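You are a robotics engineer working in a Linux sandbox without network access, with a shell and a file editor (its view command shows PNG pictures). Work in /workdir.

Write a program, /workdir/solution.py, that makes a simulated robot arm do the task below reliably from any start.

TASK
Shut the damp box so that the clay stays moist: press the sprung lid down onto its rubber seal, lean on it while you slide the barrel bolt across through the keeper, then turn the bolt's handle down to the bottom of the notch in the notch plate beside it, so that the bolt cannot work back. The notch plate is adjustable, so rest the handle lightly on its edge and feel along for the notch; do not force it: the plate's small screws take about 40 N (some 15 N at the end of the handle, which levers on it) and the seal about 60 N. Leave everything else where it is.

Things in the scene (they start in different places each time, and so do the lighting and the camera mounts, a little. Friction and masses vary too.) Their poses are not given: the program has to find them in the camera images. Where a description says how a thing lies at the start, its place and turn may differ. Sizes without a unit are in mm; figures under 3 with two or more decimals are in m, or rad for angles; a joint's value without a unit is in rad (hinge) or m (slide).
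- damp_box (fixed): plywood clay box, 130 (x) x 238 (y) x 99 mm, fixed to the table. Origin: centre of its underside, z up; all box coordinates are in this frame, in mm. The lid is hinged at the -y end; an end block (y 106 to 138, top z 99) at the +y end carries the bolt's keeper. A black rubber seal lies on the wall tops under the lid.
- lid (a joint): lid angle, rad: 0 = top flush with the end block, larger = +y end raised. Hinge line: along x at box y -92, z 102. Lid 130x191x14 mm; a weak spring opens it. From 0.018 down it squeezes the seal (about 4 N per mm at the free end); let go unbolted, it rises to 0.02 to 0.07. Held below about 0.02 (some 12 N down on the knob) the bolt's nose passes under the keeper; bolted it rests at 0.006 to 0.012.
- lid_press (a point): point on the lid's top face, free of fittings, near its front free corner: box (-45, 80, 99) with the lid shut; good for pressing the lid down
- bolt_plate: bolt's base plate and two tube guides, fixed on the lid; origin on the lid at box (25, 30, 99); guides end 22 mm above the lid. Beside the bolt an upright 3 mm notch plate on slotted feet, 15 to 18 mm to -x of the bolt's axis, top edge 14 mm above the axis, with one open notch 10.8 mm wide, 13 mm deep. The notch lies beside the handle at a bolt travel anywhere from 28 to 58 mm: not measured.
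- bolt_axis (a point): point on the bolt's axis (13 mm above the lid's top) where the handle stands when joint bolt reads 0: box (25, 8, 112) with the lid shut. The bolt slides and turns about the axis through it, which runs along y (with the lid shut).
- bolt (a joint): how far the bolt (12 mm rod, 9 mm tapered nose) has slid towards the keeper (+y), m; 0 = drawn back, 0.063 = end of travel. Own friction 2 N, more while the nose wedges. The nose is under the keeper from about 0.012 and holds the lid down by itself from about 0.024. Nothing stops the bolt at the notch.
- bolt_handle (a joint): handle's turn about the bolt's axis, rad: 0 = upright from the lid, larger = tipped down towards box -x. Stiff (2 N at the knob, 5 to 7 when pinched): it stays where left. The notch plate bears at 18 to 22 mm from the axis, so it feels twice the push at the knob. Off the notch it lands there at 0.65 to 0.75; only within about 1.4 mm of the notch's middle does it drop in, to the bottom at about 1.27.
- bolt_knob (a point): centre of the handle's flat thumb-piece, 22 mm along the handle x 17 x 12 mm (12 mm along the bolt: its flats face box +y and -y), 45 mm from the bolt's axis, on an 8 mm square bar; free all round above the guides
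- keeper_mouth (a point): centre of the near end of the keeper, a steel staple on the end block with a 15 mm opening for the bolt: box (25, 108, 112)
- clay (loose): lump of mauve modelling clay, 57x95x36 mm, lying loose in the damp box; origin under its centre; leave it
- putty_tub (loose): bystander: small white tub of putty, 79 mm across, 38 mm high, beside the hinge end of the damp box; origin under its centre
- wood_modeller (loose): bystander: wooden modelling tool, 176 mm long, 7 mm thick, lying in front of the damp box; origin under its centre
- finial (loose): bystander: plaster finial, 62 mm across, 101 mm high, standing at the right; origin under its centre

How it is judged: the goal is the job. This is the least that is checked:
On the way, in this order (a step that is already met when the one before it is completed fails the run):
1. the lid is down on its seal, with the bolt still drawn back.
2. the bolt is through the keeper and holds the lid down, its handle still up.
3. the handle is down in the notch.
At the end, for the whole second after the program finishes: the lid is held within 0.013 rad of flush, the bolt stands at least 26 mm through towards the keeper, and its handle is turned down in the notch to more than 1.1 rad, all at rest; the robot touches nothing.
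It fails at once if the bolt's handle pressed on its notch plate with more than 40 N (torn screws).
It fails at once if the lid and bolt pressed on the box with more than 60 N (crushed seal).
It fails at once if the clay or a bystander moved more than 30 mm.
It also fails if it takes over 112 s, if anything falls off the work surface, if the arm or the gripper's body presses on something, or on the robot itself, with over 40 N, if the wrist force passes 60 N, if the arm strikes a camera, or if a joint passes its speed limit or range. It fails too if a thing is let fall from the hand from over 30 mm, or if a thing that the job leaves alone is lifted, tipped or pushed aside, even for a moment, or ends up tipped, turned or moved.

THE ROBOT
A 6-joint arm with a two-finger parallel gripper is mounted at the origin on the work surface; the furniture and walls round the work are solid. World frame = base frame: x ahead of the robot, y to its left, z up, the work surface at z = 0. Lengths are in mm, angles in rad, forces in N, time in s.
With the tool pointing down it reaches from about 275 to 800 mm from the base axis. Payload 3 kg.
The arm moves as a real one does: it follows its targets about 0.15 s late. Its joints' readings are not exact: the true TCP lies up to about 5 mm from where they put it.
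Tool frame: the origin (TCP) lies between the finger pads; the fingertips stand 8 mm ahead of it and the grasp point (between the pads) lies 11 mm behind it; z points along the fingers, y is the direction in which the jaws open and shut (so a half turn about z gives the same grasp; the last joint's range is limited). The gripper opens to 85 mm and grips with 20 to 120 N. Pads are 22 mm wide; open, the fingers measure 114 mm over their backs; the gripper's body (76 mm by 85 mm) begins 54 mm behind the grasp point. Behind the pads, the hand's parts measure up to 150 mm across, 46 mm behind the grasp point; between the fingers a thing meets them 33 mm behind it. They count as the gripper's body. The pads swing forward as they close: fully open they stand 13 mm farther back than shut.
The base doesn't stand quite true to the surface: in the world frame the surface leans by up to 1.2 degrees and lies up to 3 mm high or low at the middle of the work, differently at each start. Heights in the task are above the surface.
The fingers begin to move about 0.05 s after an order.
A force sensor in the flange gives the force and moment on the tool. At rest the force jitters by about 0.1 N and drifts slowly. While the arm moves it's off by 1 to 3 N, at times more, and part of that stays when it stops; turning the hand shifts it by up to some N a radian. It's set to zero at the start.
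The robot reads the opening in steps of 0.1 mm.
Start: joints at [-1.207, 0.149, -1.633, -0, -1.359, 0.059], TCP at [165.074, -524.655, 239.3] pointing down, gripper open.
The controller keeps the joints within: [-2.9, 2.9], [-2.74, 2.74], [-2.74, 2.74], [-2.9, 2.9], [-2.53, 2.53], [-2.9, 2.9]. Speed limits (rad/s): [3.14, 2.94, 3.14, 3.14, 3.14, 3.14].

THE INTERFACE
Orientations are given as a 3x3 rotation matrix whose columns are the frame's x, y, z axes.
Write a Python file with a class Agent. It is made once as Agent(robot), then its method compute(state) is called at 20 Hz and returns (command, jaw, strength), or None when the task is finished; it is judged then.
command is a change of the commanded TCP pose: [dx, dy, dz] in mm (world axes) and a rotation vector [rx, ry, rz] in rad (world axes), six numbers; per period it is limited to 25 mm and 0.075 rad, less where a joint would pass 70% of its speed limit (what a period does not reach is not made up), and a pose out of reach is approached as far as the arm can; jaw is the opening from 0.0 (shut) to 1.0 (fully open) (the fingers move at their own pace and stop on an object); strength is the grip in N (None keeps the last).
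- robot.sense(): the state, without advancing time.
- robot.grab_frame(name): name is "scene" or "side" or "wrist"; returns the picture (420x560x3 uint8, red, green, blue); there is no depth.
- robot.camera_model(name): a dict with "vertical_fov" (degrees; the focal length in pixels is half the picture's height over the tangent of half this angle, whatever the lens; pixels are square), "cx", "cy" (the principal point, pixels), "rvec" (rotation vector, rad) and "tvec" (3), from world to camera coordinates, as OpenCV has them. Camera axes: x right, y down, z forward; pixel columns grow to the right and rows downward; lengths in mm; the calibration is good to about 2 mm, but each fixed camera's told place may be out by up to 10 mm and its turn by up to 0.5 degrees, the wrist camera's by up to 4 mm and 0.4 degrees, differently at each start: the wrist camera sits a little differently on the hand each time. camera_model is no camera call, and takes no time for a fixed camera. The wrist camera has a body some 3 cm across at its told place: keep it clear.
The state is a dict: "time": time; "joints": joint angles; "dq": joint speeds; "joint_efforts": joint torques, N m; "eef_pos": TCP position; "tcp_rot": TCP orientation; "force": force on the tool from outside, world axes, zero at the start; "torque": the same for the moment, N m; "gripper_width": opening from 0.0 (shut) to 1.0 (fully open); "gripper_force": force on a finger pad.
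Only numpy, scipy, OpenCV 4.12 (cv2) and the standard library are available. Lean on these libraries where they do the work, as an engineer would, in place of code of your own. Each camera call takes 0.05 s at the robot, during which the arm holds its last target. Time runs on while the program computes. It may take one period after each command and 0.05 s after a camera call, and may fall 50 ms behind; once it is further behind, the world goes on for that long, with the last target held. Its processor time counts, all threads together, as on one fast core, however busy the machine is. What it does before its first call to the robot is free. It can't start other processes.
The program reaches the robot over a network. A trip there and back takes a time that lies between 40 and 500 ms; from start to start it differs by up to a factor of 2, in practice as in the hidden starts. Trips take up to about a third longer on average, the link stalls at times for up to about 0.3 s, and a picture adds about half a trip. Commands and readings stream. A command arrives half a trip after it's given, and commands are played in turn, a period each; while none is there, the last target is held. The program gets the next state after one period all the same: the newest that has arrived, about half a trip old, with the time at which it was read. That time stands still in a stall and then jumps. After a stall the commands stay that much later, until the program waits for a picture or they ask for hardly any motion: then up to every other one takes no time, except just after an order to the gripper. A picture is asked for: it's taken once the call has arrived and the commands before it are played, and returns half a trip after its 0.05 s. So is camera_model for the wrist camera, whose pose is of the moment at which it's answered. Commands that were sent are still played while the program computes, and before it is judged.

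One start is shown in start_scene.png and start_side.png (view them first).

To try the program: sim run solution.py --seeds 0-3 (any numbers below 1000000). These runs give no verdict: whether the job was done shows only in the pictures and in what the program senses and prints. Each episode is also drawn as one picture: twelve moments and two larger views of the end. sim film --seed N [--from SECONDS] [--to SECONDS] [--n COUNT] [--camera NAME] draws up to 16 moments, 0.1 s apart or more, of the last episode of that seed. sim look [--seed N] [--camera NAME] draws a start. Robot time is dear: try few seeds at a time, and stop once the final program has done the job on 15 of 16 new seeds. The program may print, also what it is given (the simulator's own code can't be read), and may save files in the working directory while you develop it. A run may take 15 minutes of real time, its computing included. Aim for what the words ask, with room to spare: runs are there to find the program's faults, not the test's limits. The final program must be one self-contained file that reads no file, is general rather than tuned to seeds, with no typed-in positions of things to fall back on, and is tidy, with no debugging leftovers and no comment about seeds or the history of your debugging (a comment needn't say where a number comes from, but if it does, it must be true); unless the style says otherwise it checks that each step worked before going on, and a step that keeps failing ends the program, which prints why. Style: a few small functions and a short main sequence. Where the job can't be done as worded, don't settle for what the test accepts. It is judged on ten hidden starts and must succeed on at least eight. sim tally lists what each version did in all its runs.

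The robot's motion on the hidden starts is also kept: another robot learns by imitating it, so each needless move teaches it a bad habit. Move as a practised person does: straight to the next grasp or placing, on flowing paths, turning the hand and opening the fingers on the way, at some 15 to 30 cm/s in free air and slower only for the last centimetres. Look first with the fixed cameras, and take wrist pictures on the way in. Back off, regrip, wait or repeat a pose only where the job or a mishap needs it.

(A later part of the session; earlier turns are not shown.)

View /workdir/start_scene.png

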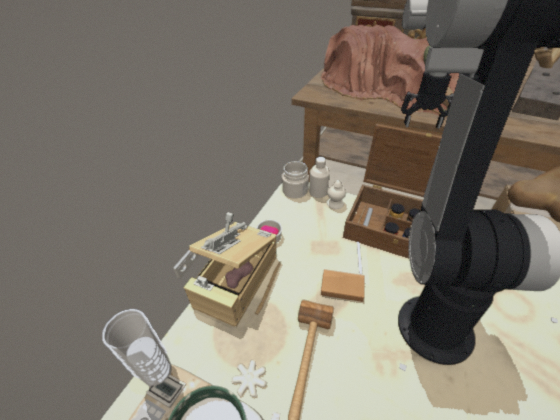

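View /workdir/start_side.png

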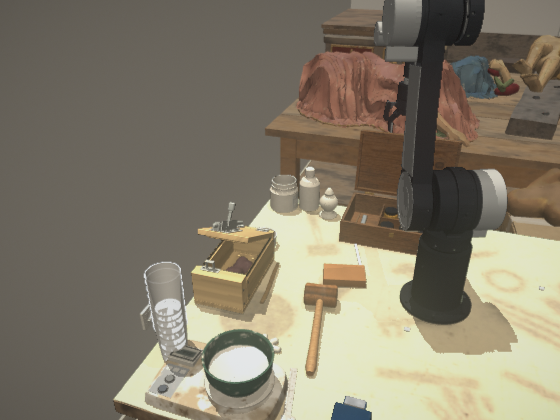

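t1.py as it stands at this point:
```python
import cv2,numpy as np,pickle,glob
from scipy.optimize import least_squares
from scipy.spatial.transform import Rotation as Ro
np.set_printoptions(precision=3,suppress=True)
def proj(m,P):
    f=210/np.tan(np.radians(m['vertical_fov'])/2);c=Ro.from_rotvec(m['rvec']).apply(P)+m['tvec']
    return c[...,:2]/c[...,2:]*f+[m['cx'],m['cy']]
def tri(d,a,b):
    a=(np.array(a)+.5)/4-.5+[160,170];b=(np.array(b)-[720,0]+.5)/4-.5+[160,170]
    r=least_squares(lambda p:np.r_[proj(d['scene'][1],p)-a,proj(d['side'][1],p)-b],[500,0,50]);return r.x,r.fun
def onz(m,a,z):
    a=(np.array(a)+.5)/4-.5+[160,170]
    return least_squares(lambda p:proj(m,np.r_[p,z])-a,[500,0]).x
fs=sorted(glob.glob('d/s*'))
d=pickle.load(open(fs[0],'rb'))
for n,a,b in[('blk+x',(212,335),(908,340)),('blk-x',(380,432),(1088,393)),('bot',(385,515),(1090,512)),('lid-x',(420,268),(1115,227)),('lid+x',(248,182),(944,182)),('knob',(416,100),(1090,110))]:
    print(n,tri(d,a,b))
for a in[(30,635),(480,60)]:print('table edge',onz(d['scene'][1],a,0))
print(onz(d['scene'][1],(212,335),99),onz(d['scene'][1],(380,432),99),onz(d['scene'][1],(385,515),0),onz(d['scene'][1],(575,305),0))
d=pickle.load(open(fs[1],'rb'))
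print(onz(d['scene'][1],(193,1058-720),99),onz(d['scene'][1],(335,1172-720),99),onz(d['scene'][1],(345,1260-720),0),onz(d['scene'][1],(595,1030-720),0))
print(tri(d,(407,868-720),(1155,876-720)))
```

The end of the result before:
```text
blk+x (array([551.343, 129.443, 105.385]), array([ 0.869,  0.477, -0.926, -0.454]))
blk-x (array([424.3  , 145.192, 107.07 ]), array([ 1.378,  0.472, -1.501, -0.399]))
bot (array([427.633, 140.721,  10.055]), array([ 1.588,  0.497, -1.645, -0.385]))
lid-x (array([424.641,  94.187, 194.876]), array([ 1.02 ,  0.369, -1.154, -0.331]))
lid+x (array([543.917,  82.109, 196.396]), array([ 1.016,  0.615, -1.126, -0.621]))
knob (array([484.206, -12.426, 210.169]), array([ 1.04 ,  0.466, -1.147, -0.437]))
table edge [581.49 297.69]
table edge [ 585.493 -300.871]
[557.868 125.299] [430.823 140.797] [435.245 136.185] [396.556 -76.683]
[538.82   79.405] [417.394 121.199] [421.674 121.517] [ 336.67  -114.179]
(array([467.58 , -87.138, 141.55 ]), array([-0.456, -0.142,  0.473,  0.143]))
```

```bash
cd /workdir; python3 -c "
import cv2,numpy as np,pickle,glob
rows=[]
for f in sorted(glob.glob('d/s*')):
    d=pickle.load(open(f,'rb'))
    rows.append(np.hstack([d[n][0][:,:,::-1] for n in ('scene','side')]))
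cv2.imwrite('m.png',np.vstack(rows))"
```

View /workdir/m.png

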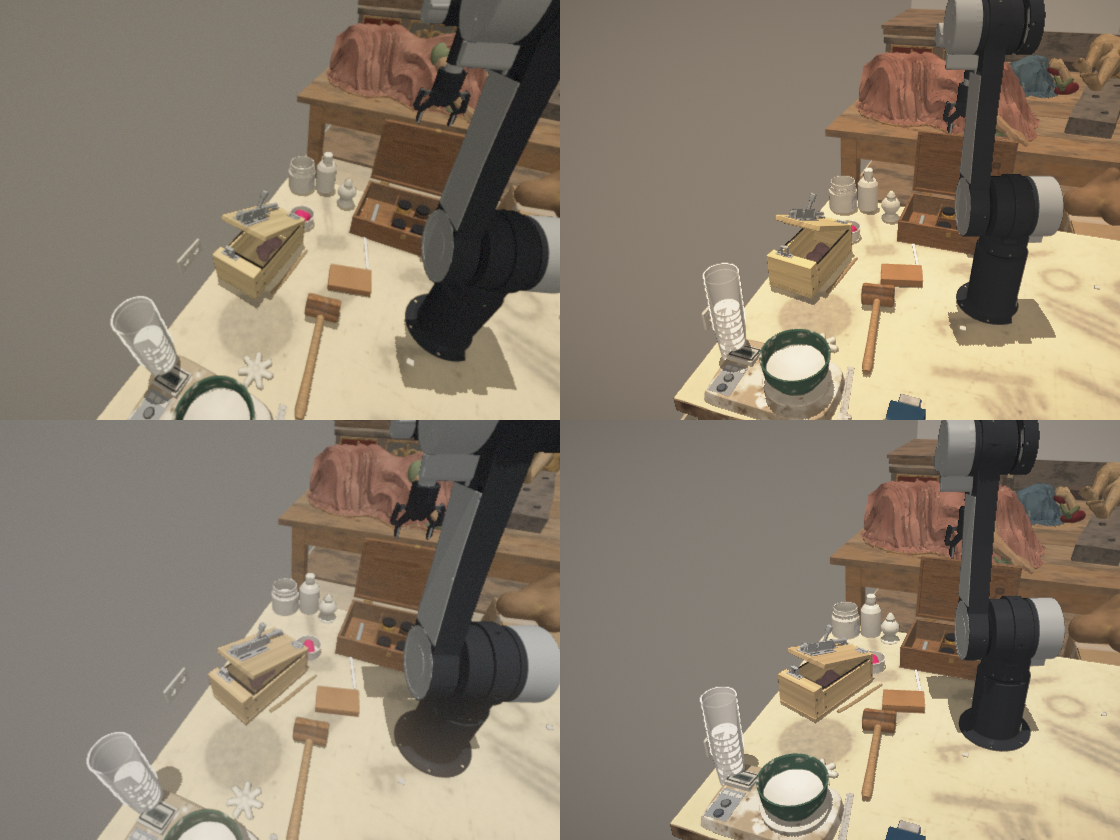

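```bash
cd /workdir; cat >> t1.py <<'E'
d=pickle.load(open(fs[0],'rb'))
r=least_squares(lambda p:np.r_[proj(d['scene'][1],p)-[179,265],proj(d['side'][1],p)-[145,328]],[500,0,50]);print('socket',r.x,r.fun)
E
python3 t1.py | tail -1
cat > vis.py <<'E'
import cv2,numpy as np
from scipy.spatial.transform import Rotation as Rot
from scipy.optimize import least_squares
HINGE=np.array([0.,-92,102])
def rot(axis,a): 
    return Rot.from_rotvec(np.asarray(axis,float)*a).as_matrix()
X,Y,Z=np.eye(3)
class View:
    def __init__(s,img,m):
        s.img=img; s.f=img.shape[0]/2/np.tan(np.radians(m['vertical_fov'])/2); s.c=np.array([m['cx'],m['cy']])
        s.R=Rot.from_rotvec(m['rvec']).as_matrix(); s.t=np.array(m['tvec'],float); s.eye=-s.R.T@s.t
    def project(s,P):
        c=P@s.R.T+s.t
        return c[...,:2]/c[...,2:]*s.f+s.c
E
```

```text
socket [ 968.386  -89.124 -465.004] [ 3.412  2.185 -2.879 -1.695]
```

```bash
cd /workdir; cat >> vis.py <<'E'
    def prep(s):
        lab=cv2.cvtColor(s.img,cv2.COLOR_RGB2Lab).astype(np.float32)*np.float32([1,2,2])
        s.lab=cv2.GaussianBlur(lab,(0,0),0.7)
        gx=cv2.Sobel(s.lab,cv2.CV_32F,1,0)/8; gy=cv2.Sobel(s.lab,cv2.CV_32F,0,1)/8
        xx,yy,xy=(gx*gx).sum(2),(gy*gy).sum(2),(gx*gy).sum(2)
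        s.ten=np.dstack([xx-yy,2*xy])/(xx+yy+16)[...,None]
BODY=[((-65,-100,0),(65,106,85)),((-65,106,0),(65,138,99))]
LID=[((-65,-92,85),(65,99,99))]
def edges(blocks,step):
    P,T=[],[]
    for lo,hi in blocks:
        lo,hi=np.array(lo,float),np.array(hi,float)
        for k in range(3):
            n=max(2,int((hi[k]-lo[k])/step))
            for a in (lo,hi):
                for b in (lo,hi):
                    p=np.zeros((n,3));p[:,k]=lo[k]+(np.arange(n)+.5)/n*(hi[k]-lo[k]);p[:,(k+1)%3]=a[(k+1)%3];p[:,(k+2)%3]=b[(k+2)%3]
                    P.append(p);T.append(np.tile(np.eye(3)[k],(n,1)))
    return np.vstack(P),np.vstack(T)
def hidden(P,eye,blocks):
    d=eye-P; d=d/np.linalg.norm(d,axis=1,keepdims=True)+1e-9
    h=np.zeros(len(P),bool)
    for lo,hi in blocks:
        a,b=(lo-P)/d,(hi-P)/d
        h|=np.maximum(a,b).min(1)-np.maximum(np.minimum(a,b).max(1),0)>.5
    return h
def score(v,ten,P,T):
    u=v.project(P); d=v.project(P+T)-u
    n=(d*d).sum(-1)+1e-9
    g=cv2.remap(ten,u.astype(np.float32),None,cv2.INTER_LINEAR)
    return ((g[...,0]*(d[...,1]**2-d[...,0]**2)-g[...,1]*2*d[...,0]*d[...,1])/n).mean(-1)
def coarse(v):
    v.prep(); ten=cv2.GaussianBlur(v.ten,(0,0),1.3)
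    G=np.mgrid[280:760:7.,-350:350:7.,0:1].reshape(3,-1).T
    hsv=cv2.cvtColor(v.img,cv2.COLOR_RGB2HSV)
    wood=cv2.blur(cv2.inRange(hsv,(14,75,50),(27,190,255)),(31,31))
    u=v.project(G+[0,0,70]).astype(np.float32)
    G=G[cv2.remap(wood,u[None],None,cv2.INTER_NEAREST)[0]>110]
    P,T=edges(BODY,16); out=[]
    for yaw in np.arange(-.9,.91,.075):
        R=rot(Z,yaw); k=~hidden(P,R.T@(v.eye-G.mean(0)),BODY)&((P[:,1]>0)|(P[:,0]<-60))
        s=score(v,ten,G[:,None]+P[k]@R.T,T[k]@R.T); i=s.argmax(); out.append((s[i],*G[i,:2],yaw))
    return len(G),np.array(sorted(out)[::-1])
E
cat > t2.py <<'E'
from vis import *
import pickle,glob,time
np.set_printoptions(precision=3,suppress=True)
for f in sorted(glob.glob('d/s*')):
    d=pickle.load(open(f,'rb'))
    for n in('scene','side'):
        t=time.process_time();k,o=coarse(View(*d[n]));print(n,k,time.process_time()-t,'\n',o[:5])
E
python3 t2.py
```

```text
scene 982 0.43209922600000006 
 [[  0.357 483.      0.     -0.075]
 [  0.319 483.      0.     -0.15 ]
 [  0.29  462.      0.     -0.225]
 [  0.269 483.      0.     -0.   ]
 [  0.254 455.      0.     -0.3  ]]
side 1870 0.506643795 
 [[  0.384 476.     -7.     -0.075]
 [  0.376 476.     -7.     -0.15 ]
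 [  0.349 413.    294.      0.525]
 [  0.344 308.    196.      0.225]
 [  0.312 420.    301.      0.6  ]]
scene 806 0.22218903799999978 
 [[  0.485 434.    -28.     -0.375]
 [  0.402 434.    -28.     -0.3  ]
 [  0.359 427.    -28.     -0.45 ]
 [  0.295 413.    -28.     -0.525]
 [  0.286 441.    -35.     -0.225]]
side 1329 0.33926565099999983 
 [[  0.457 434.     -7.     -0.3  ]
 [  0.45  427.     -7.     -0.375]
 [  0.373 420.     -7.     -0.45 ]
 [  0.354 434.     -7.     -0.225]
 [  0.323 420.     -7.     -0.525]]
```

```bash
cd /workdir; cat >> t1.py <<'E'
for n,a,b in [('caselid',(386,121),(359,133)),('bottle',(328,155),(308,170))]:
  r=least_squares(lambda p:np.r_[proj(d['scene'][1],p)-a,proj(d['side'][1],p)-b],[500,0,50]);print(n,r.x,r.fun)
E
python3 t1.py | tail -2
cat > probe1.py <<'E'
import pickle,time,os
exec(open('/workdir/vis.py').read())
class Agent:
    def __init__(s, robot): s.r=robot; s.g=None
    def compute(s, st):
        s.st=st
        if s.g is None: s.p=st['eef_pos'].copy(); s.R=st['tcp_rot'].copy(); s.g=s.main()
        return next(s.g,None)
    def step(s,p,R):
        c=np.r_[p-s.p,Rot.from_matrix(R@s.R.T).as_rotvec()]; s.p,s.R=p,R
        s.log.append((s.st,p,R))
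        return c,s.jaw,20
    def move(s,p,R,T,lift=0):
        p0,R0=s.p,s.R; w=Rot.from_matrix(R@R0.T).as_rotvec(); n=int(T*20)
        for i in range(1,n+1):
            t=i/n;u=t*t*(3-2*t)
            yield s.step(p0+(p-p0)*u+Z*lift*4*u*(1-u),rot(w,u)@R0)
    def shot(s,n):
        a=s.r.sense();img=s.r.grab_frame(n); b=s.r.sense();m=s.r.camera_model(n);s.shots.append((n,img,m,a,b,s.r.sense(),s.jaw)); return View(img,m)
    def main(s):
        s.jaw=1.;s.log=[];s.shots=[]
        v=s.shot('scene');s.shot('side');s.shot('wrist')
        _,o=coarse(v);_,x,y,yaw=o[0];print(o[:2])
        B=rot(Z,yaw);a=.4;L=B@rot(X,a);k=np.array([x,y,0])+B@HINGE+L@(np.array([25,8,157])-HINGE)
        R=L@np.diag([1,-1,-1.])
        s.jaw=.45
        yield from s.move(k+L@Z*110,R,2.6,50)
        for i in range(8): yield s.step(s.p,s.R)
        s.shot('wrist')
        yield from s.move(k+L@Z*60,R,.6)
        for i in range(8): yield s.step(s.p,s.R)
        s.shot('wrist')
        pickle.dump((s.shots,s.log),open(f'/workdir/d/w_{time.time():.2f}.pkl','wb'))
E
sim run probe1.py --seeds 0-3; ls d
```

```text
caselid [ 291.143 -420.146  263.292] [ 1.554 -0.538 -1.65   0.825]
bottle [ 423.657 -320.125  161.328] [ 1.52   0.196 -1.564 -0.05 ]
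seed 0: ran (8.37 s, 0.27 s of it while the program computed)
  peaks (forces smoothed over 0.04 s; joint_speed as a share of its limit): {'wrist_N': 0.67, 'joint_speed': 0.15}
  printed:
    [[ 4.84549371e-01  4.34000000e+02 -2.80000000e+01 -3.75000000e-01]
     [ 4.01993709e-01  4.34000000e+02 -2.80000000e+01 -3.00000000e-01]]
seed 1: ran (7.67 s, 0.33 s of it while the program computed)
  peaks (forces smoothed over 0.04 s; joint_speed as a share of its limit): {'wrist_N': 19.6, 'joint_speed': 0.18}
  printed:
    [[ 3.56960958e-01  4.83000000e+02  0.00000000e+00 -7.50000000e-02]
     [ 3.19171554e-01  4.83000000e+02  0.00000000e+00 -1.50000000e-01]]
seed 2: ran (7.74 s, 0.39 s of it while the program computed)
  peaks (forces smoothed over 0.04 s; joint_speed as a share of its limit): {'wrist_N': 0.9, 'joint_speed': 0.18}
  printed:
    [[ 4.48225937e-01  4.76000000e+02 -2.10000000e+01  1.50000000e-01]
     [ 4.31514220e-01  4.62000000e+02 -2.10000000e+01  7.50000000e-02]]
seed 3: ran (7.85 s, 0.41 s of it while the program computed)
  peaks (forces smoothed over 0.04 s; joint_speed as a share of its limit): {'wrist_N': 0.88, 'joint_speed': 0.21}
  printed:
    [[5.10886830e-01 4.76000000e+02 6.30000000e+01 1.50000000e-01]
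     [4.93607863e-01 4.76000000e+02 6.30000000e+01 7.50000000e-02]]
seed 0 drawn, picture: /workdir/pics/film_6_0.png
seed 1 drawn, picture: /workdir/pics/film_6_1.png
seed 2 drawn, picture: /workdir/pics/film_6_2.png
seed 3 drawn, picture: /workdir/pics/film_6_3.png
4 run
s0_958_1799217790.54.pkl
s1_957_1799217790.66.pkl
w_1799217984.05.pkl
w_1799217984.94.pkl
w_1799217985.39.pkl
w_1799217985.58.pkl
```

```bash
cd /workdir; python3 -c "
import cv2,numpy as np,pickle,glob
np.set_printoptions(precision=2,suppress=True)
rows=[]
for f in sorted(glob.glob('d/w*')):
    sh,log=pickle.load(open(f,'rb'))
    rows.append(np.hstack([s[1][:,:,::-1] for s in sh[2:]]))
    F=np.array([np.linalg.norm(l[0]['force']) for l in log]);i=F.argmax();print(f,F[i],i,log[i][0]['eef_pos'],log[i][0]['force'],log[-1][1])
    print([(s[3]['time'],s[4]['time'],s[5]['time']) for s in sh])
cv2.imwrite('m.png',np.vstack(rows))"
```

View /workdir/m.png

View /workdir/pics/film_6_1.png

```text
d/w_1799217984.05.pkl 6.281428841526249 20 [ 221.72 -449.63  276.83] [ 5.94 -1.58  1.31] [504.58 -46.42 246.86]
[(0.0, 0.2083, 0.2083), (0.2083, 0.4583, 0.4583), (0.4583, 0.8167, 1.0083), (4.325, 4.6167, 4.7917), (5.7833, 6.0833, 6.2917)]
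d/w_1799217984.94.pkl 8.237923415006591 72 [435.56 -93.39 283.73] [-6.96 -3.24  2.98] [440.9  -78.73 246.86]
[(0.0, 0.2667, 0.2667), (0.2667, 0.7, 0.7), (0.7, 1.075, 1.3583), (4.6167, 5.0667, 5.3083), (6.2583, 6.6917, 6.9167)]
d/w_1799217985.39.pkl 3.3396194966634076 71 [511.5  -74.73 278.89] [-1.61  2.74  1.04] [507.4  -61.44 246.86]
[(0.0, 0.25, 0.25), (0.25, 0.525, 0.525), (0.525, 0.7583, 0.95), (4.3333, 4.6333, 4.9), (5.8667, 6.2083, 6.375)]
d/w_1799217985.58.pkl 4.523003901203248 33 [ 335.97 -264.3   316.77] [-4.36 -0.41 -1.12] [507.4   22.56 246.86]
[(0.0, 0.225, 0.225), (0.225, 0.5, 0.5), (0.5, 0.85, 1.025), (4.4083, 4.75, 4.9417), (5.9167, 6.2833, 6.4667)]
```

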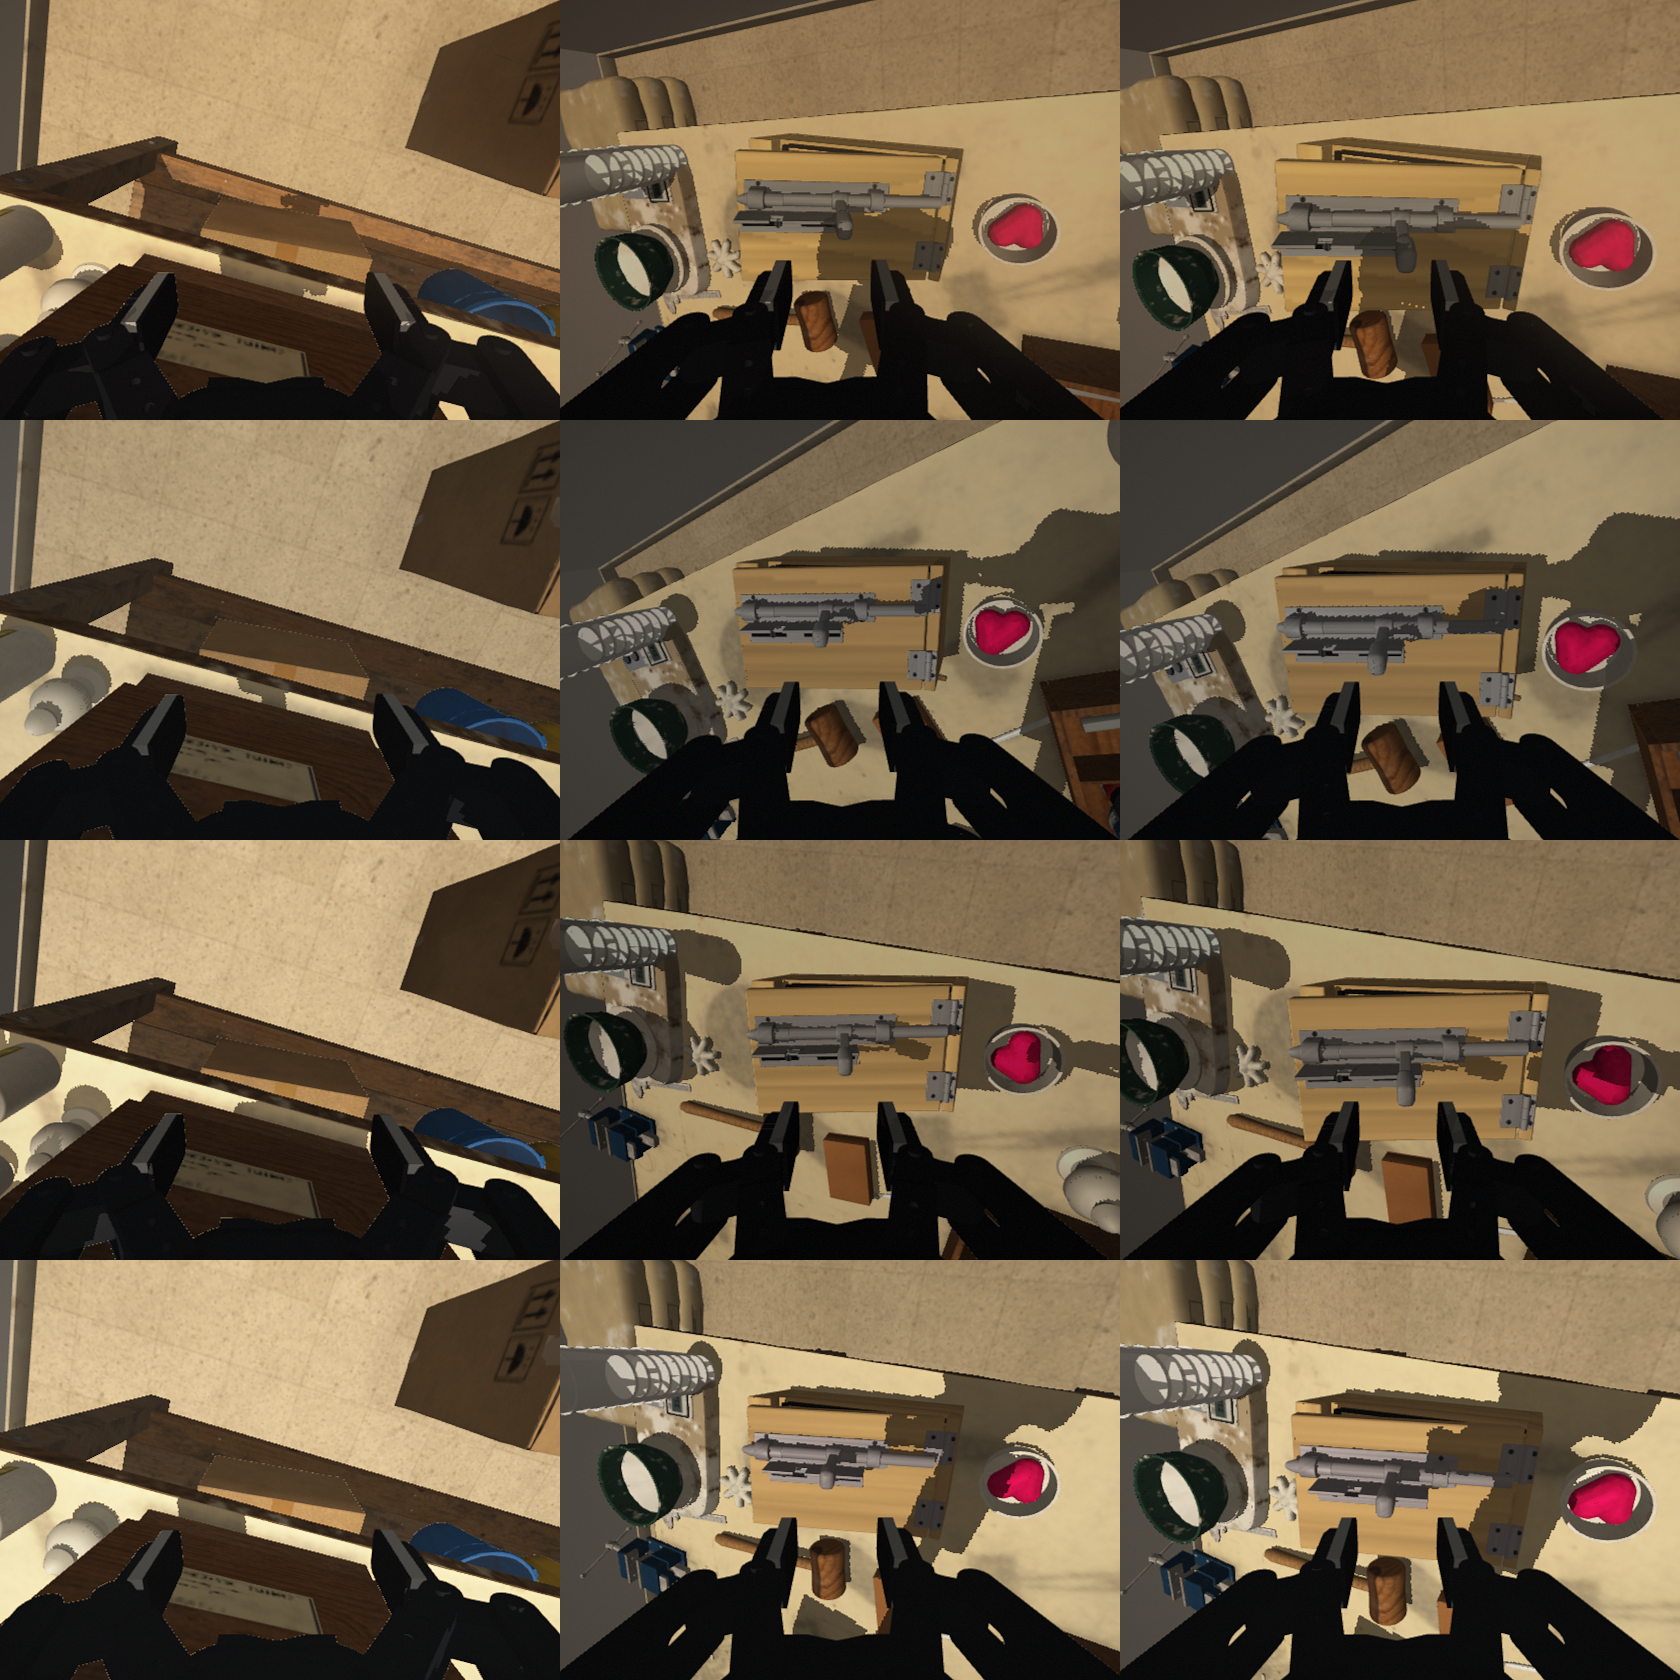

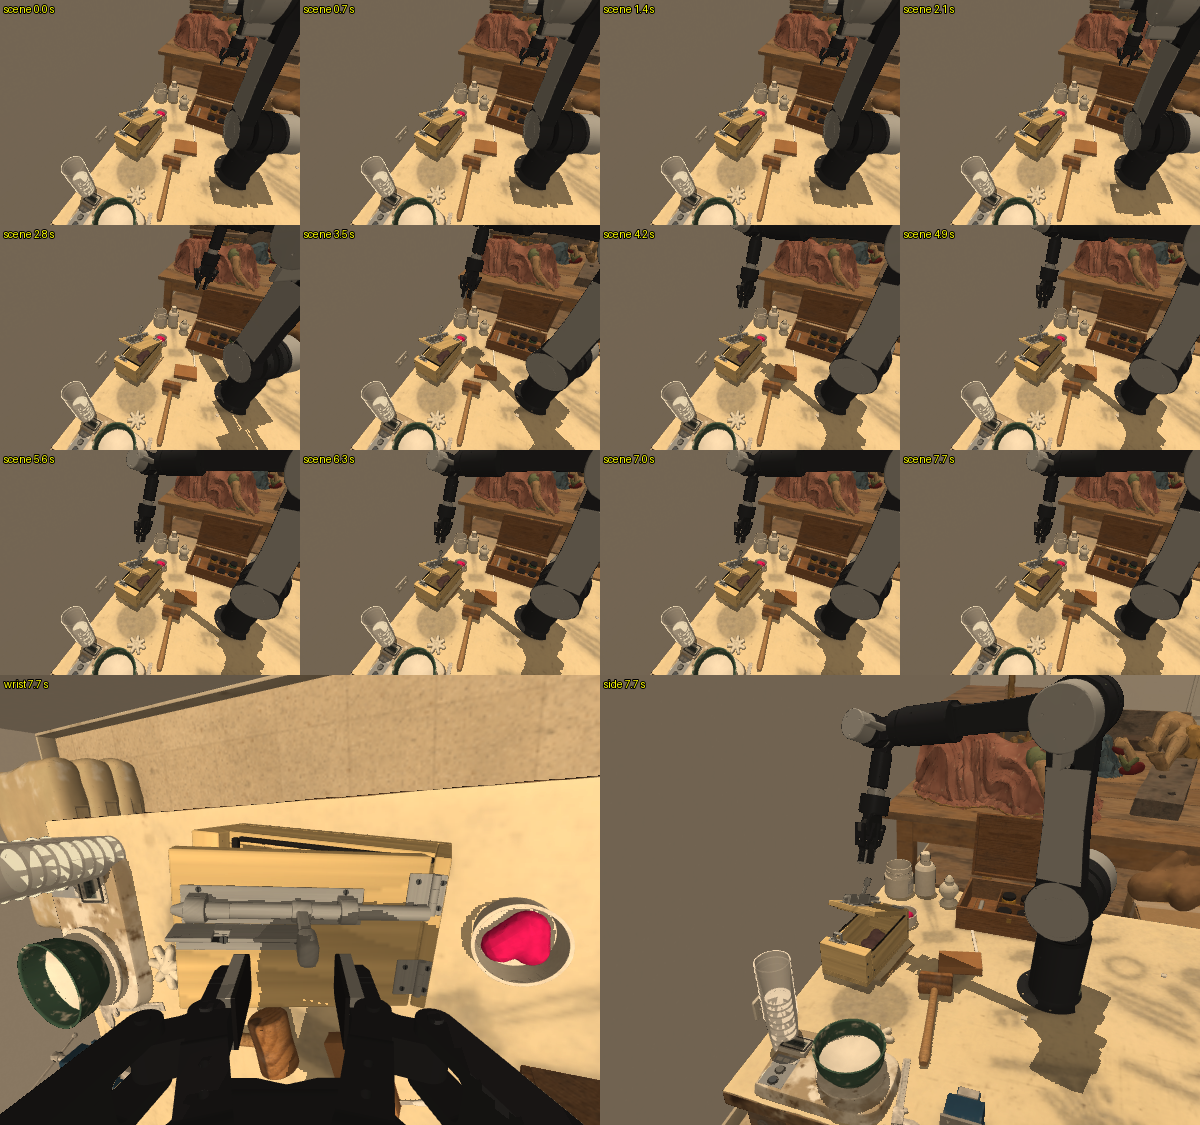

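```bash
cd /workdir; python3 -c "
import cv2,numpy as np,pickle,glob
np.set_printoptions(precision=2,suppress=True,linewidth=200)
rows=[]
for f in sorted(glob.glob('d/w*')):
    sh,log=pickle.load(open(f,'rb'))
    rows.append(cv2.resize(sh[4][1][120:330,140:440,::-1],None,fx=3,fy=3,interpolation=cv2.INTER_CUBIC))
cv2.imwrite('m.png',np.vstack([np.hstack(rows[:2]),np.hstack(rows[2:])]))
for f in sorted(glob.glob('d/w*'))[1:3]:
  sh,log=pickle.load(open(f,'rb'))
  for st,p,R in log[::2]: print('%.2f'%st['time'],p-st['eef_pos'],st['force'],st['torque'],'%.2f'%st['gripper_width'])
"
```

View /workdir/m.png

```text
0.00 [0.29 0.47 0.28] [0. 0. 0.] [-0. -0.  0.] 1.00
1.68 [2.59 4.1  2.43] [-0.08  0.33  0.01] [0. 0. 0.] 1.00
1.82 [ 6.98 11.09  6.47] [ 0.11 -0.03  0.22] [-0.   -0.    0.01] 1.00
1.88 [13.3  21.15 12.1 ] [ 0.25 -0.03  0.11] [0.01 0.02 0.  ] 1.00
1.98 [21.36 33.99 18.93] [ 0.17 -0.22 -0.17] [-0.   -0.01  0.01] 0.87
2.12 [30.42 48.38 23.25] [-1.37 -0.52 -0.49] [-0.04  0.05  0.01] 0.63
2.23 [38.08 60.43 27.92] [-1.29 -0.23  0.01] [-0.02  0.05 -0.  ] 0.46
2.28 [47.96 76.29 34.67] [-0.46  0.1   0.01] [-0.02  0.05  0.  ] 0.45
2.41 [53.55 85.05 37.47] [-0.13 -0.44 -0.84] [-0.03  0.08 -0.  ] 0.45
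2.52 [57.47 91.66 36.89] [-2.35 -0.82 -0.13] [-0.05  0.05  0.  ] 0.45
2.61 [ 63.67 101.84  36.92] [-1.35 -0.76 -0.57] [-0.03  0.06  0.01] 0.45
2.73 [ 65.52 105.05  32.97] [-0.85  0.71 -1.74] [-0.05  0.09 -0.  ] 0.45
2.78 [ 73.73 118.21  32.61] [-0.02 -0.03 -1.87] [-0.04  0.1   0.01] 0.45
2.90 [ 73.95 118.62  26.43] [-1.39 -1.17  0.99] [-0.06  0.11  0.01] 0.45
2.99 [ 76.6  122.86  21.33] [-2.81 -2.04  0.79] [-0.07  0.14  0.02] 0.45
3.11 [ 74.76 119.89  14.01] [-1.55  1.38  0.61] [-0.09  0.15  0.02] 0.45
3.21 [ 74.39 119.24   7.69] [-3.96 -1.35  0.83] [-0.1   0.16  0.03] 0.45
3.27 [ 79.53 127.36   3.17] [-2.99 -0.45  2.04] [-0.1   0.17  0.03] 0.45
3.42 [ 69.69 111.59  -4.51] [-5.83 -0.87  2.05] [-0.11  0.21  0.03] 0.45
3.48 [ 71.69 114.7   -9.12] [-4.35  0.85  0.67] [-0.12  0.2   0.04] 0.45
3.61 [ 64.02 102.12 -13.68] [-5.09 -0.04 -1.09] [-0.16  0.22  0.05] 0.45
3.67 [ 65.53 103.41 -17.25] [-5.58 -1.02  0.87] [-0.15  0.21  0.07] 0.45
3.83 [ 53.15  79.75 -18.32] [-4.3  -1.33  1.85] [-0.18  0.24  0.09] 0.45
3.88 [ 51.72  77.74 -19.94] [-4.66 -1.37  1.16] [-0.19  0.23  0.07] 0.45
4.03 [ 39.27  57.32 -19.5 ] [-6.76 -0.15  1.58] [-0.2   0.25  0.11] 0.45
4.12 [ 31.08  43.93 -18.81] [-6.32 -3.06  1.17] [-0.22  0.25  0.09] 0.45
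4.20 [ 24.35  33.08 -16.48] [-5.78 -2.35  2.5 ] [-0.22  0.27  0.13] 0.45
4.31 [ 14.91  19.83 -11.66] [-6.54 -1.5   0.78] [-0.24  0.26  0.11] 0.45
4.42 [ 7.16  9.32 -6.04] [-7.52 -1.6   1.26] [-0.24  0.26  0.11] 0.45
4.50 [ 3.85  4.62 -3.41] [-6.58 -1.72  1.29] [-0.24  0.26  0.12] 0.45
4.62 [ 1.24  1.31 -2.24] [-7.28 -2.2   1.33] [-0.26  0.28  0.12] 0.45
5.40 [ 1.08  3.17 -7.74] [-7.52 -1.76  1.38] [-0.25  0.27  0.12] 0.45
5.50 [  2.65   7.16 -17.86] [-7.59 -2.01  1.27] [-0.27  0.28  0.13] 0.45
5.61 [  4.41  11.64 -29.27] [-7.23 -1.85  1.81] [-0.25  0.28  0.12] 0.45
5.67 [  5.95  15.66 -39.38] [-7.02 -1.93  1.86] [-0.26  0.29  0.13] 0.45
5.81 [  6.2   16.83 -42.61] [-6.75 -1.7   2.33] [-0.26  0.28  0.12] 0.45
5.90 [  5.34  14.66 -36.87] [-6.96 -3.24  2.98] [-0.26  0.28  0.12] 0.45
6.01 [  3.76  10.08 -25.74] [-6.8  -1.05  2.53] [-0.24  0.27  0.13] 0.45
6.11 [  2.31   5.83 -14.86] [-6.8  -1.56  2.  ] [-0.25  0.27  0.11] 0.45
6.21 [ 1.1   2.31 -6.11] [-7.36 -2.26  1.69] [-0.26  0.26  0.13] 0.45
0.00 [0.38 0.49 0.28] [0. 0. 0.] [-0.  0.  0.] 1.00
1.44 [3.32 4.26 2.43] [-0.02  0.07  0.11] [-0.01 -0.01 -0.01] 1.00
1.54 [ 8.98 11.51  6.48] [-0.16 -0.23  0.16] [-0.01 -0.01 -0.01] 1.00
1.65 [17.09 21.96 12.08] [ 0.12 -0.12  0.17] [ 0.01 -0.    0.  ] 0.84
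1.75 [27.02 34.65 18.28] [-0.39 -0.96 -0.92] [-0.03  0.01  0.01] 0.68
1.85 [35.35 45.55 21.81] [-0.21 -0.69 -0.97] [-0.03  0.01  0.01] 0.50
1.93 [43.84 56.75 26.17] [-1.92 -0.95 -0.05] [-0.01 -0.    0.  ] 0.45
2.02 [50.54 65.36 28.53] [-0.96  0.51 -0.59] [-0.02  0.01  0.  ] 0.45
2.13 [55.64 72.1  29.17] [-0.38  0.21 -0.7 ] [-0.04  0.02  0.  ] 0.45
2.24 [59.47 77.18 28.23] [-1.29  0.2  -0.02] [-0.04  0.03 -0.02] 0.45
2.33 [64.89 84.3  27.35] [ 0.25  0.4  -0.77] [-0.05  0.02 -0.  ] 0.45
2.44 [67.02 87.13 24.07] [-1.75 -0.51 -0.18] [-0.05  0.03  0.01] 0.45
2.54 [69.58 90.48 20.6 ] [-0.08 -0.04  0.78] [-0.07  0.03  0.01] 0.45
2.64 [71.3  92.71 16.44] [-0.46 -0.51 -0.71] [-0.09  0.04 -0.  ] 0.45
2.73 [73.8  95.81 12.45] [ 1.25  1.44 -2.18] [-0.1   0.05  0.  ] 0.45
2.80 [ 80.58 103.91   9.69] [-1.27  0.2  -2.03] [-0.12  0.03 -0.02] 0.45
2.93 [74.47 93.17  5.44] [-0.73  2.12 -0.18] [-0.14  0.03 -0.02] 0.45
3.05 [70.5  85.87  0.86] [ 0.02 -1.01  0.4 ] [-0.17  0.03 -0.01] 0.45
3.15 [68.07 82.58 -6.02] [0.84 0.34 1.68] [-0.15  0.03  0.  ] 0.45
3.23 [ 67.84  82.27 -10.4 ] [ 0.28 -1.84 -0.13] [-0.18  0.02 -0.02] 0.45
3.33 [ 65.07  78.55 -13.35] [ 0.33 -0.08  0.51] [-0.18  0.01 -0.01] 0.45
3.45 [ 55.56  66.09 -14.67] [-0.87  2.39  0.77] [-0.19 -0.   -0.01] 0.45
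3.55 [ 50.02  58.13 -15.53] [0.64 1.96 0.57] [-0.22 -0.01 -0.01] 0.45
3.64 [ 45.07  50.52 -15.65] [-0.76 -0.02  1.6 ] [-0.23 -0.04 -0.02] 0.45
3.74 [ 38.16  40.01 -14.4 ] [-0.28  0.56  0.42] [-0.23 -0.02 -0.03] 0.45
3.82 [ 32.65  32.09 -12.93] [-1.1   2.44  1.55] [-0.23 -0.02 -0.02] 0.45
3.95 [17.45 16.79 -7.96] [0.37 2.24 1.13] [-0.24 -0.06 -0.03] 0.45
4.05 [ 8.98  8.29 -4.31] [ 1.21  0.91 -0.22] [-0.24 -0.07 -0.01] 0.45
4.14 [ 4.06  3.19 -1.84] [-1.25  1.73  0.6 ] [-0.25 -0.07 -0.02] 0.45
4.24 [ 1.51  0.74 -0.66] [-0.77  1.68  0.51] [-0.25 -0.05 -0.02] 0.45
4.33 [ 0.7   0.67 -1.47] [-0.33  1.69  0.75] [-0.26 -0.05 -0.01] 0.45
4.99 [-0.45  3.41 -7.75] [-0.6   1.98  0.93] [-0.27 -0.04 -0.  ] 0.45
5.10 [ -1.11   7.65 -17.87] [-0.26  1.79  0.83] [-0.27 -0.03 -0.02] 0.45
5.20 [ -2.58  12.21 -29.15] [-0.73  1.99  0.25] [-0.29 -0.02 -0.  ] 0.45
5.30 [ -5.22  15.11 -36.88] [-0.69  1.96  1.07] [-0.26 -0.04 -0.02] 0.45
5.39 [ -4.56  14.17 -34.13] [-0.97  2.9   0.4 ] [-0.26 -0.04 -0.02] 0.45
5.49 [ -2.53   9.83 -23.55] [-1.05  2.21  0.49] [-0.28 -0.03 -0.02] 0.45
5.58 [ -1.48   6.66 -15.71] [-1.26  2.63  1.25] [-0.26 -0.04 -0.01] 0.45
5.70 [-0.65  2.39 -5.68] [0.02 1.78 0.84] [-0.27 -0.05  0.  ] 0.45
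5.79 [-0.09  0.68 -1.83] [-0.44  2.13  0.35] [-0.27 -0.04 -0.02] 0.45
```

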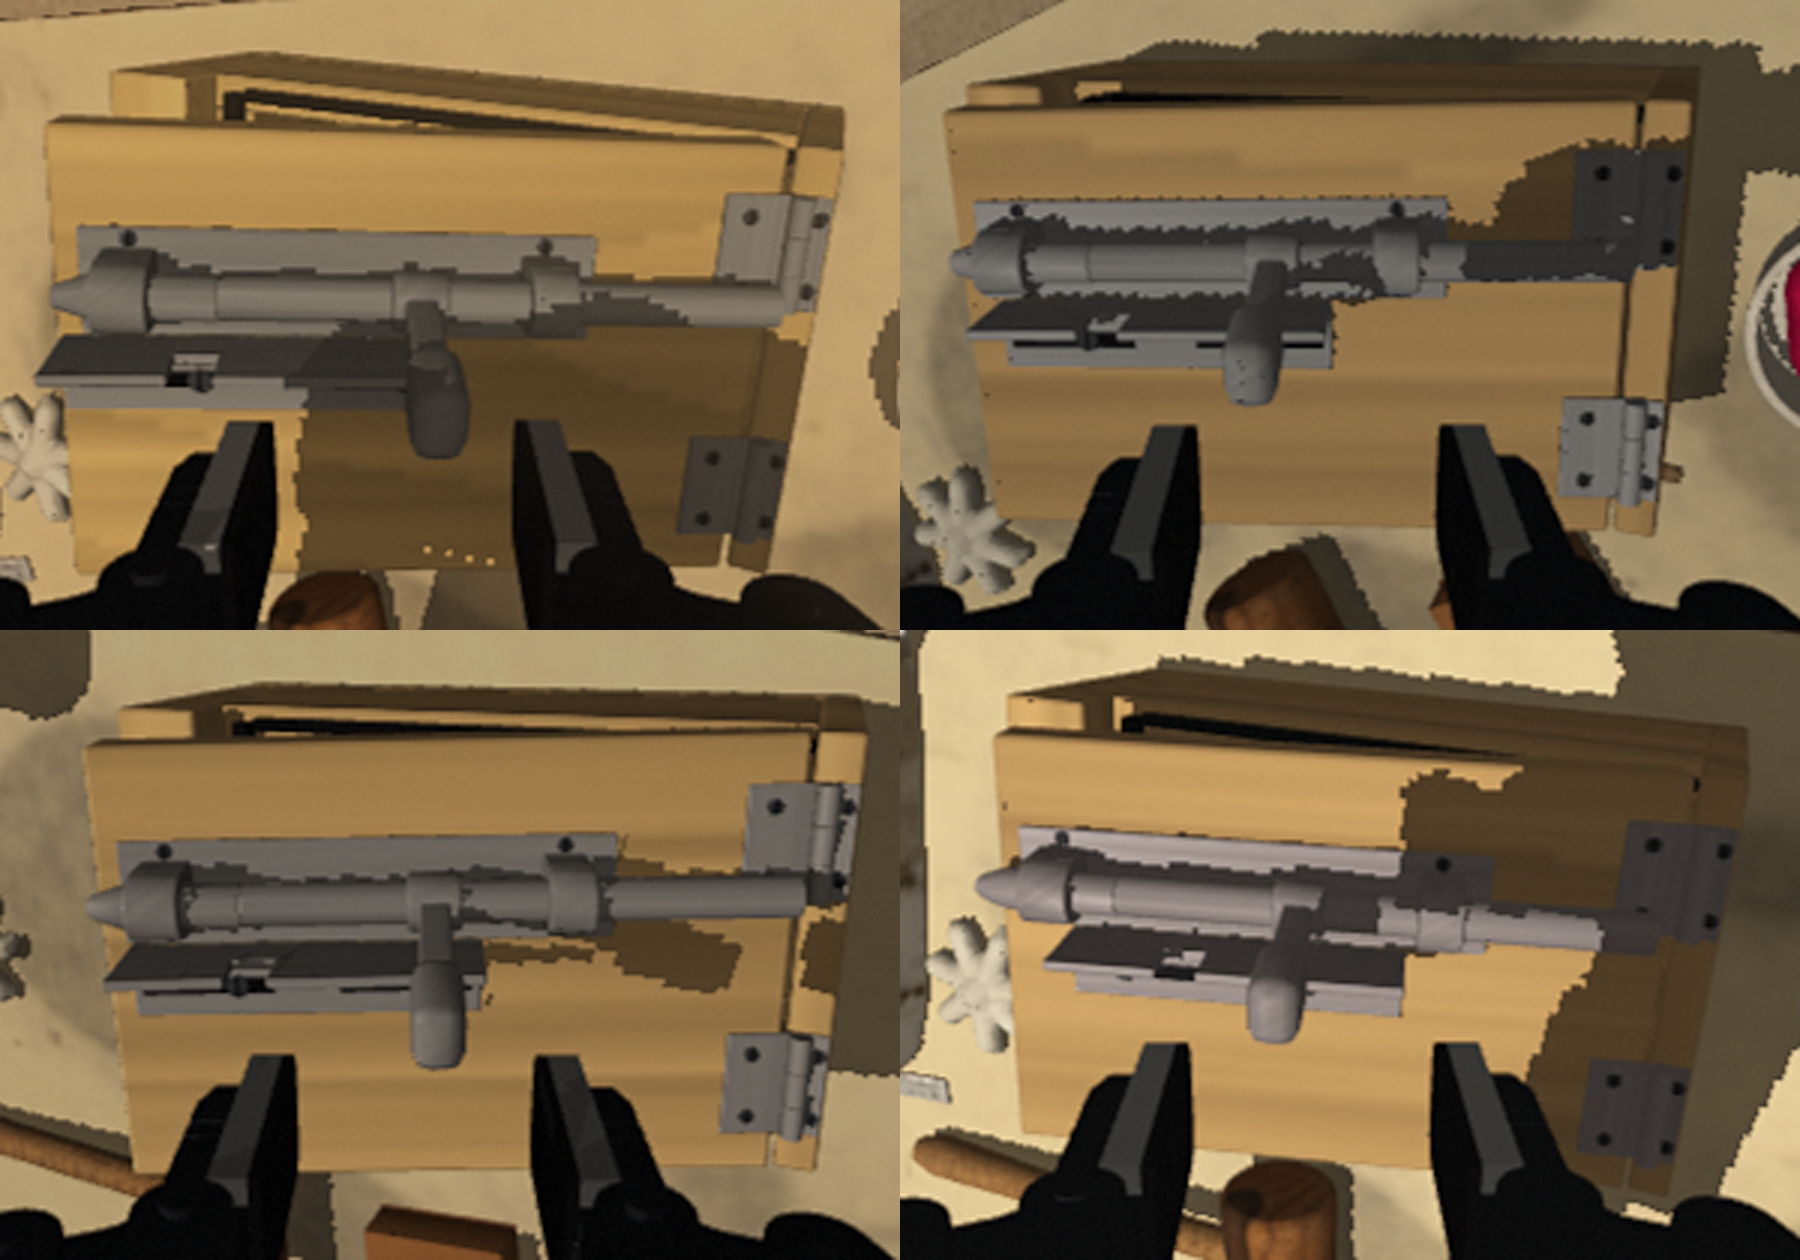

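```bash
cd /workdir; python3 -c "
import cv2,numpy as np,pickle,glob
rows=[]
def ch(im):
    l=np.log(im.astype(np.float32)+6); return np.clip((l[...,0]-l[...,2])*220+20,0,255).astype(np.uint8)
for f in sorted(glob.glob('d/w*')):
    sh,log=pickle.load(open(f,'rb'))
    rows.append(np.hstack([cv2.resize(ch(sh[4][1][120:330,140:440]),None,fx=2,fy=2,interpolation=cv2.INTER_CUBIC)]+[cv2.resize(ch(sh[i][1][180:320,180:330]),None,fx=3,fy=3,interpolation=cv2.INTER_CUBIC) for i in (0,1)]))
cv2.imwrite('m.png',np.vstack(rows))
"
```

View /workdir/m.png

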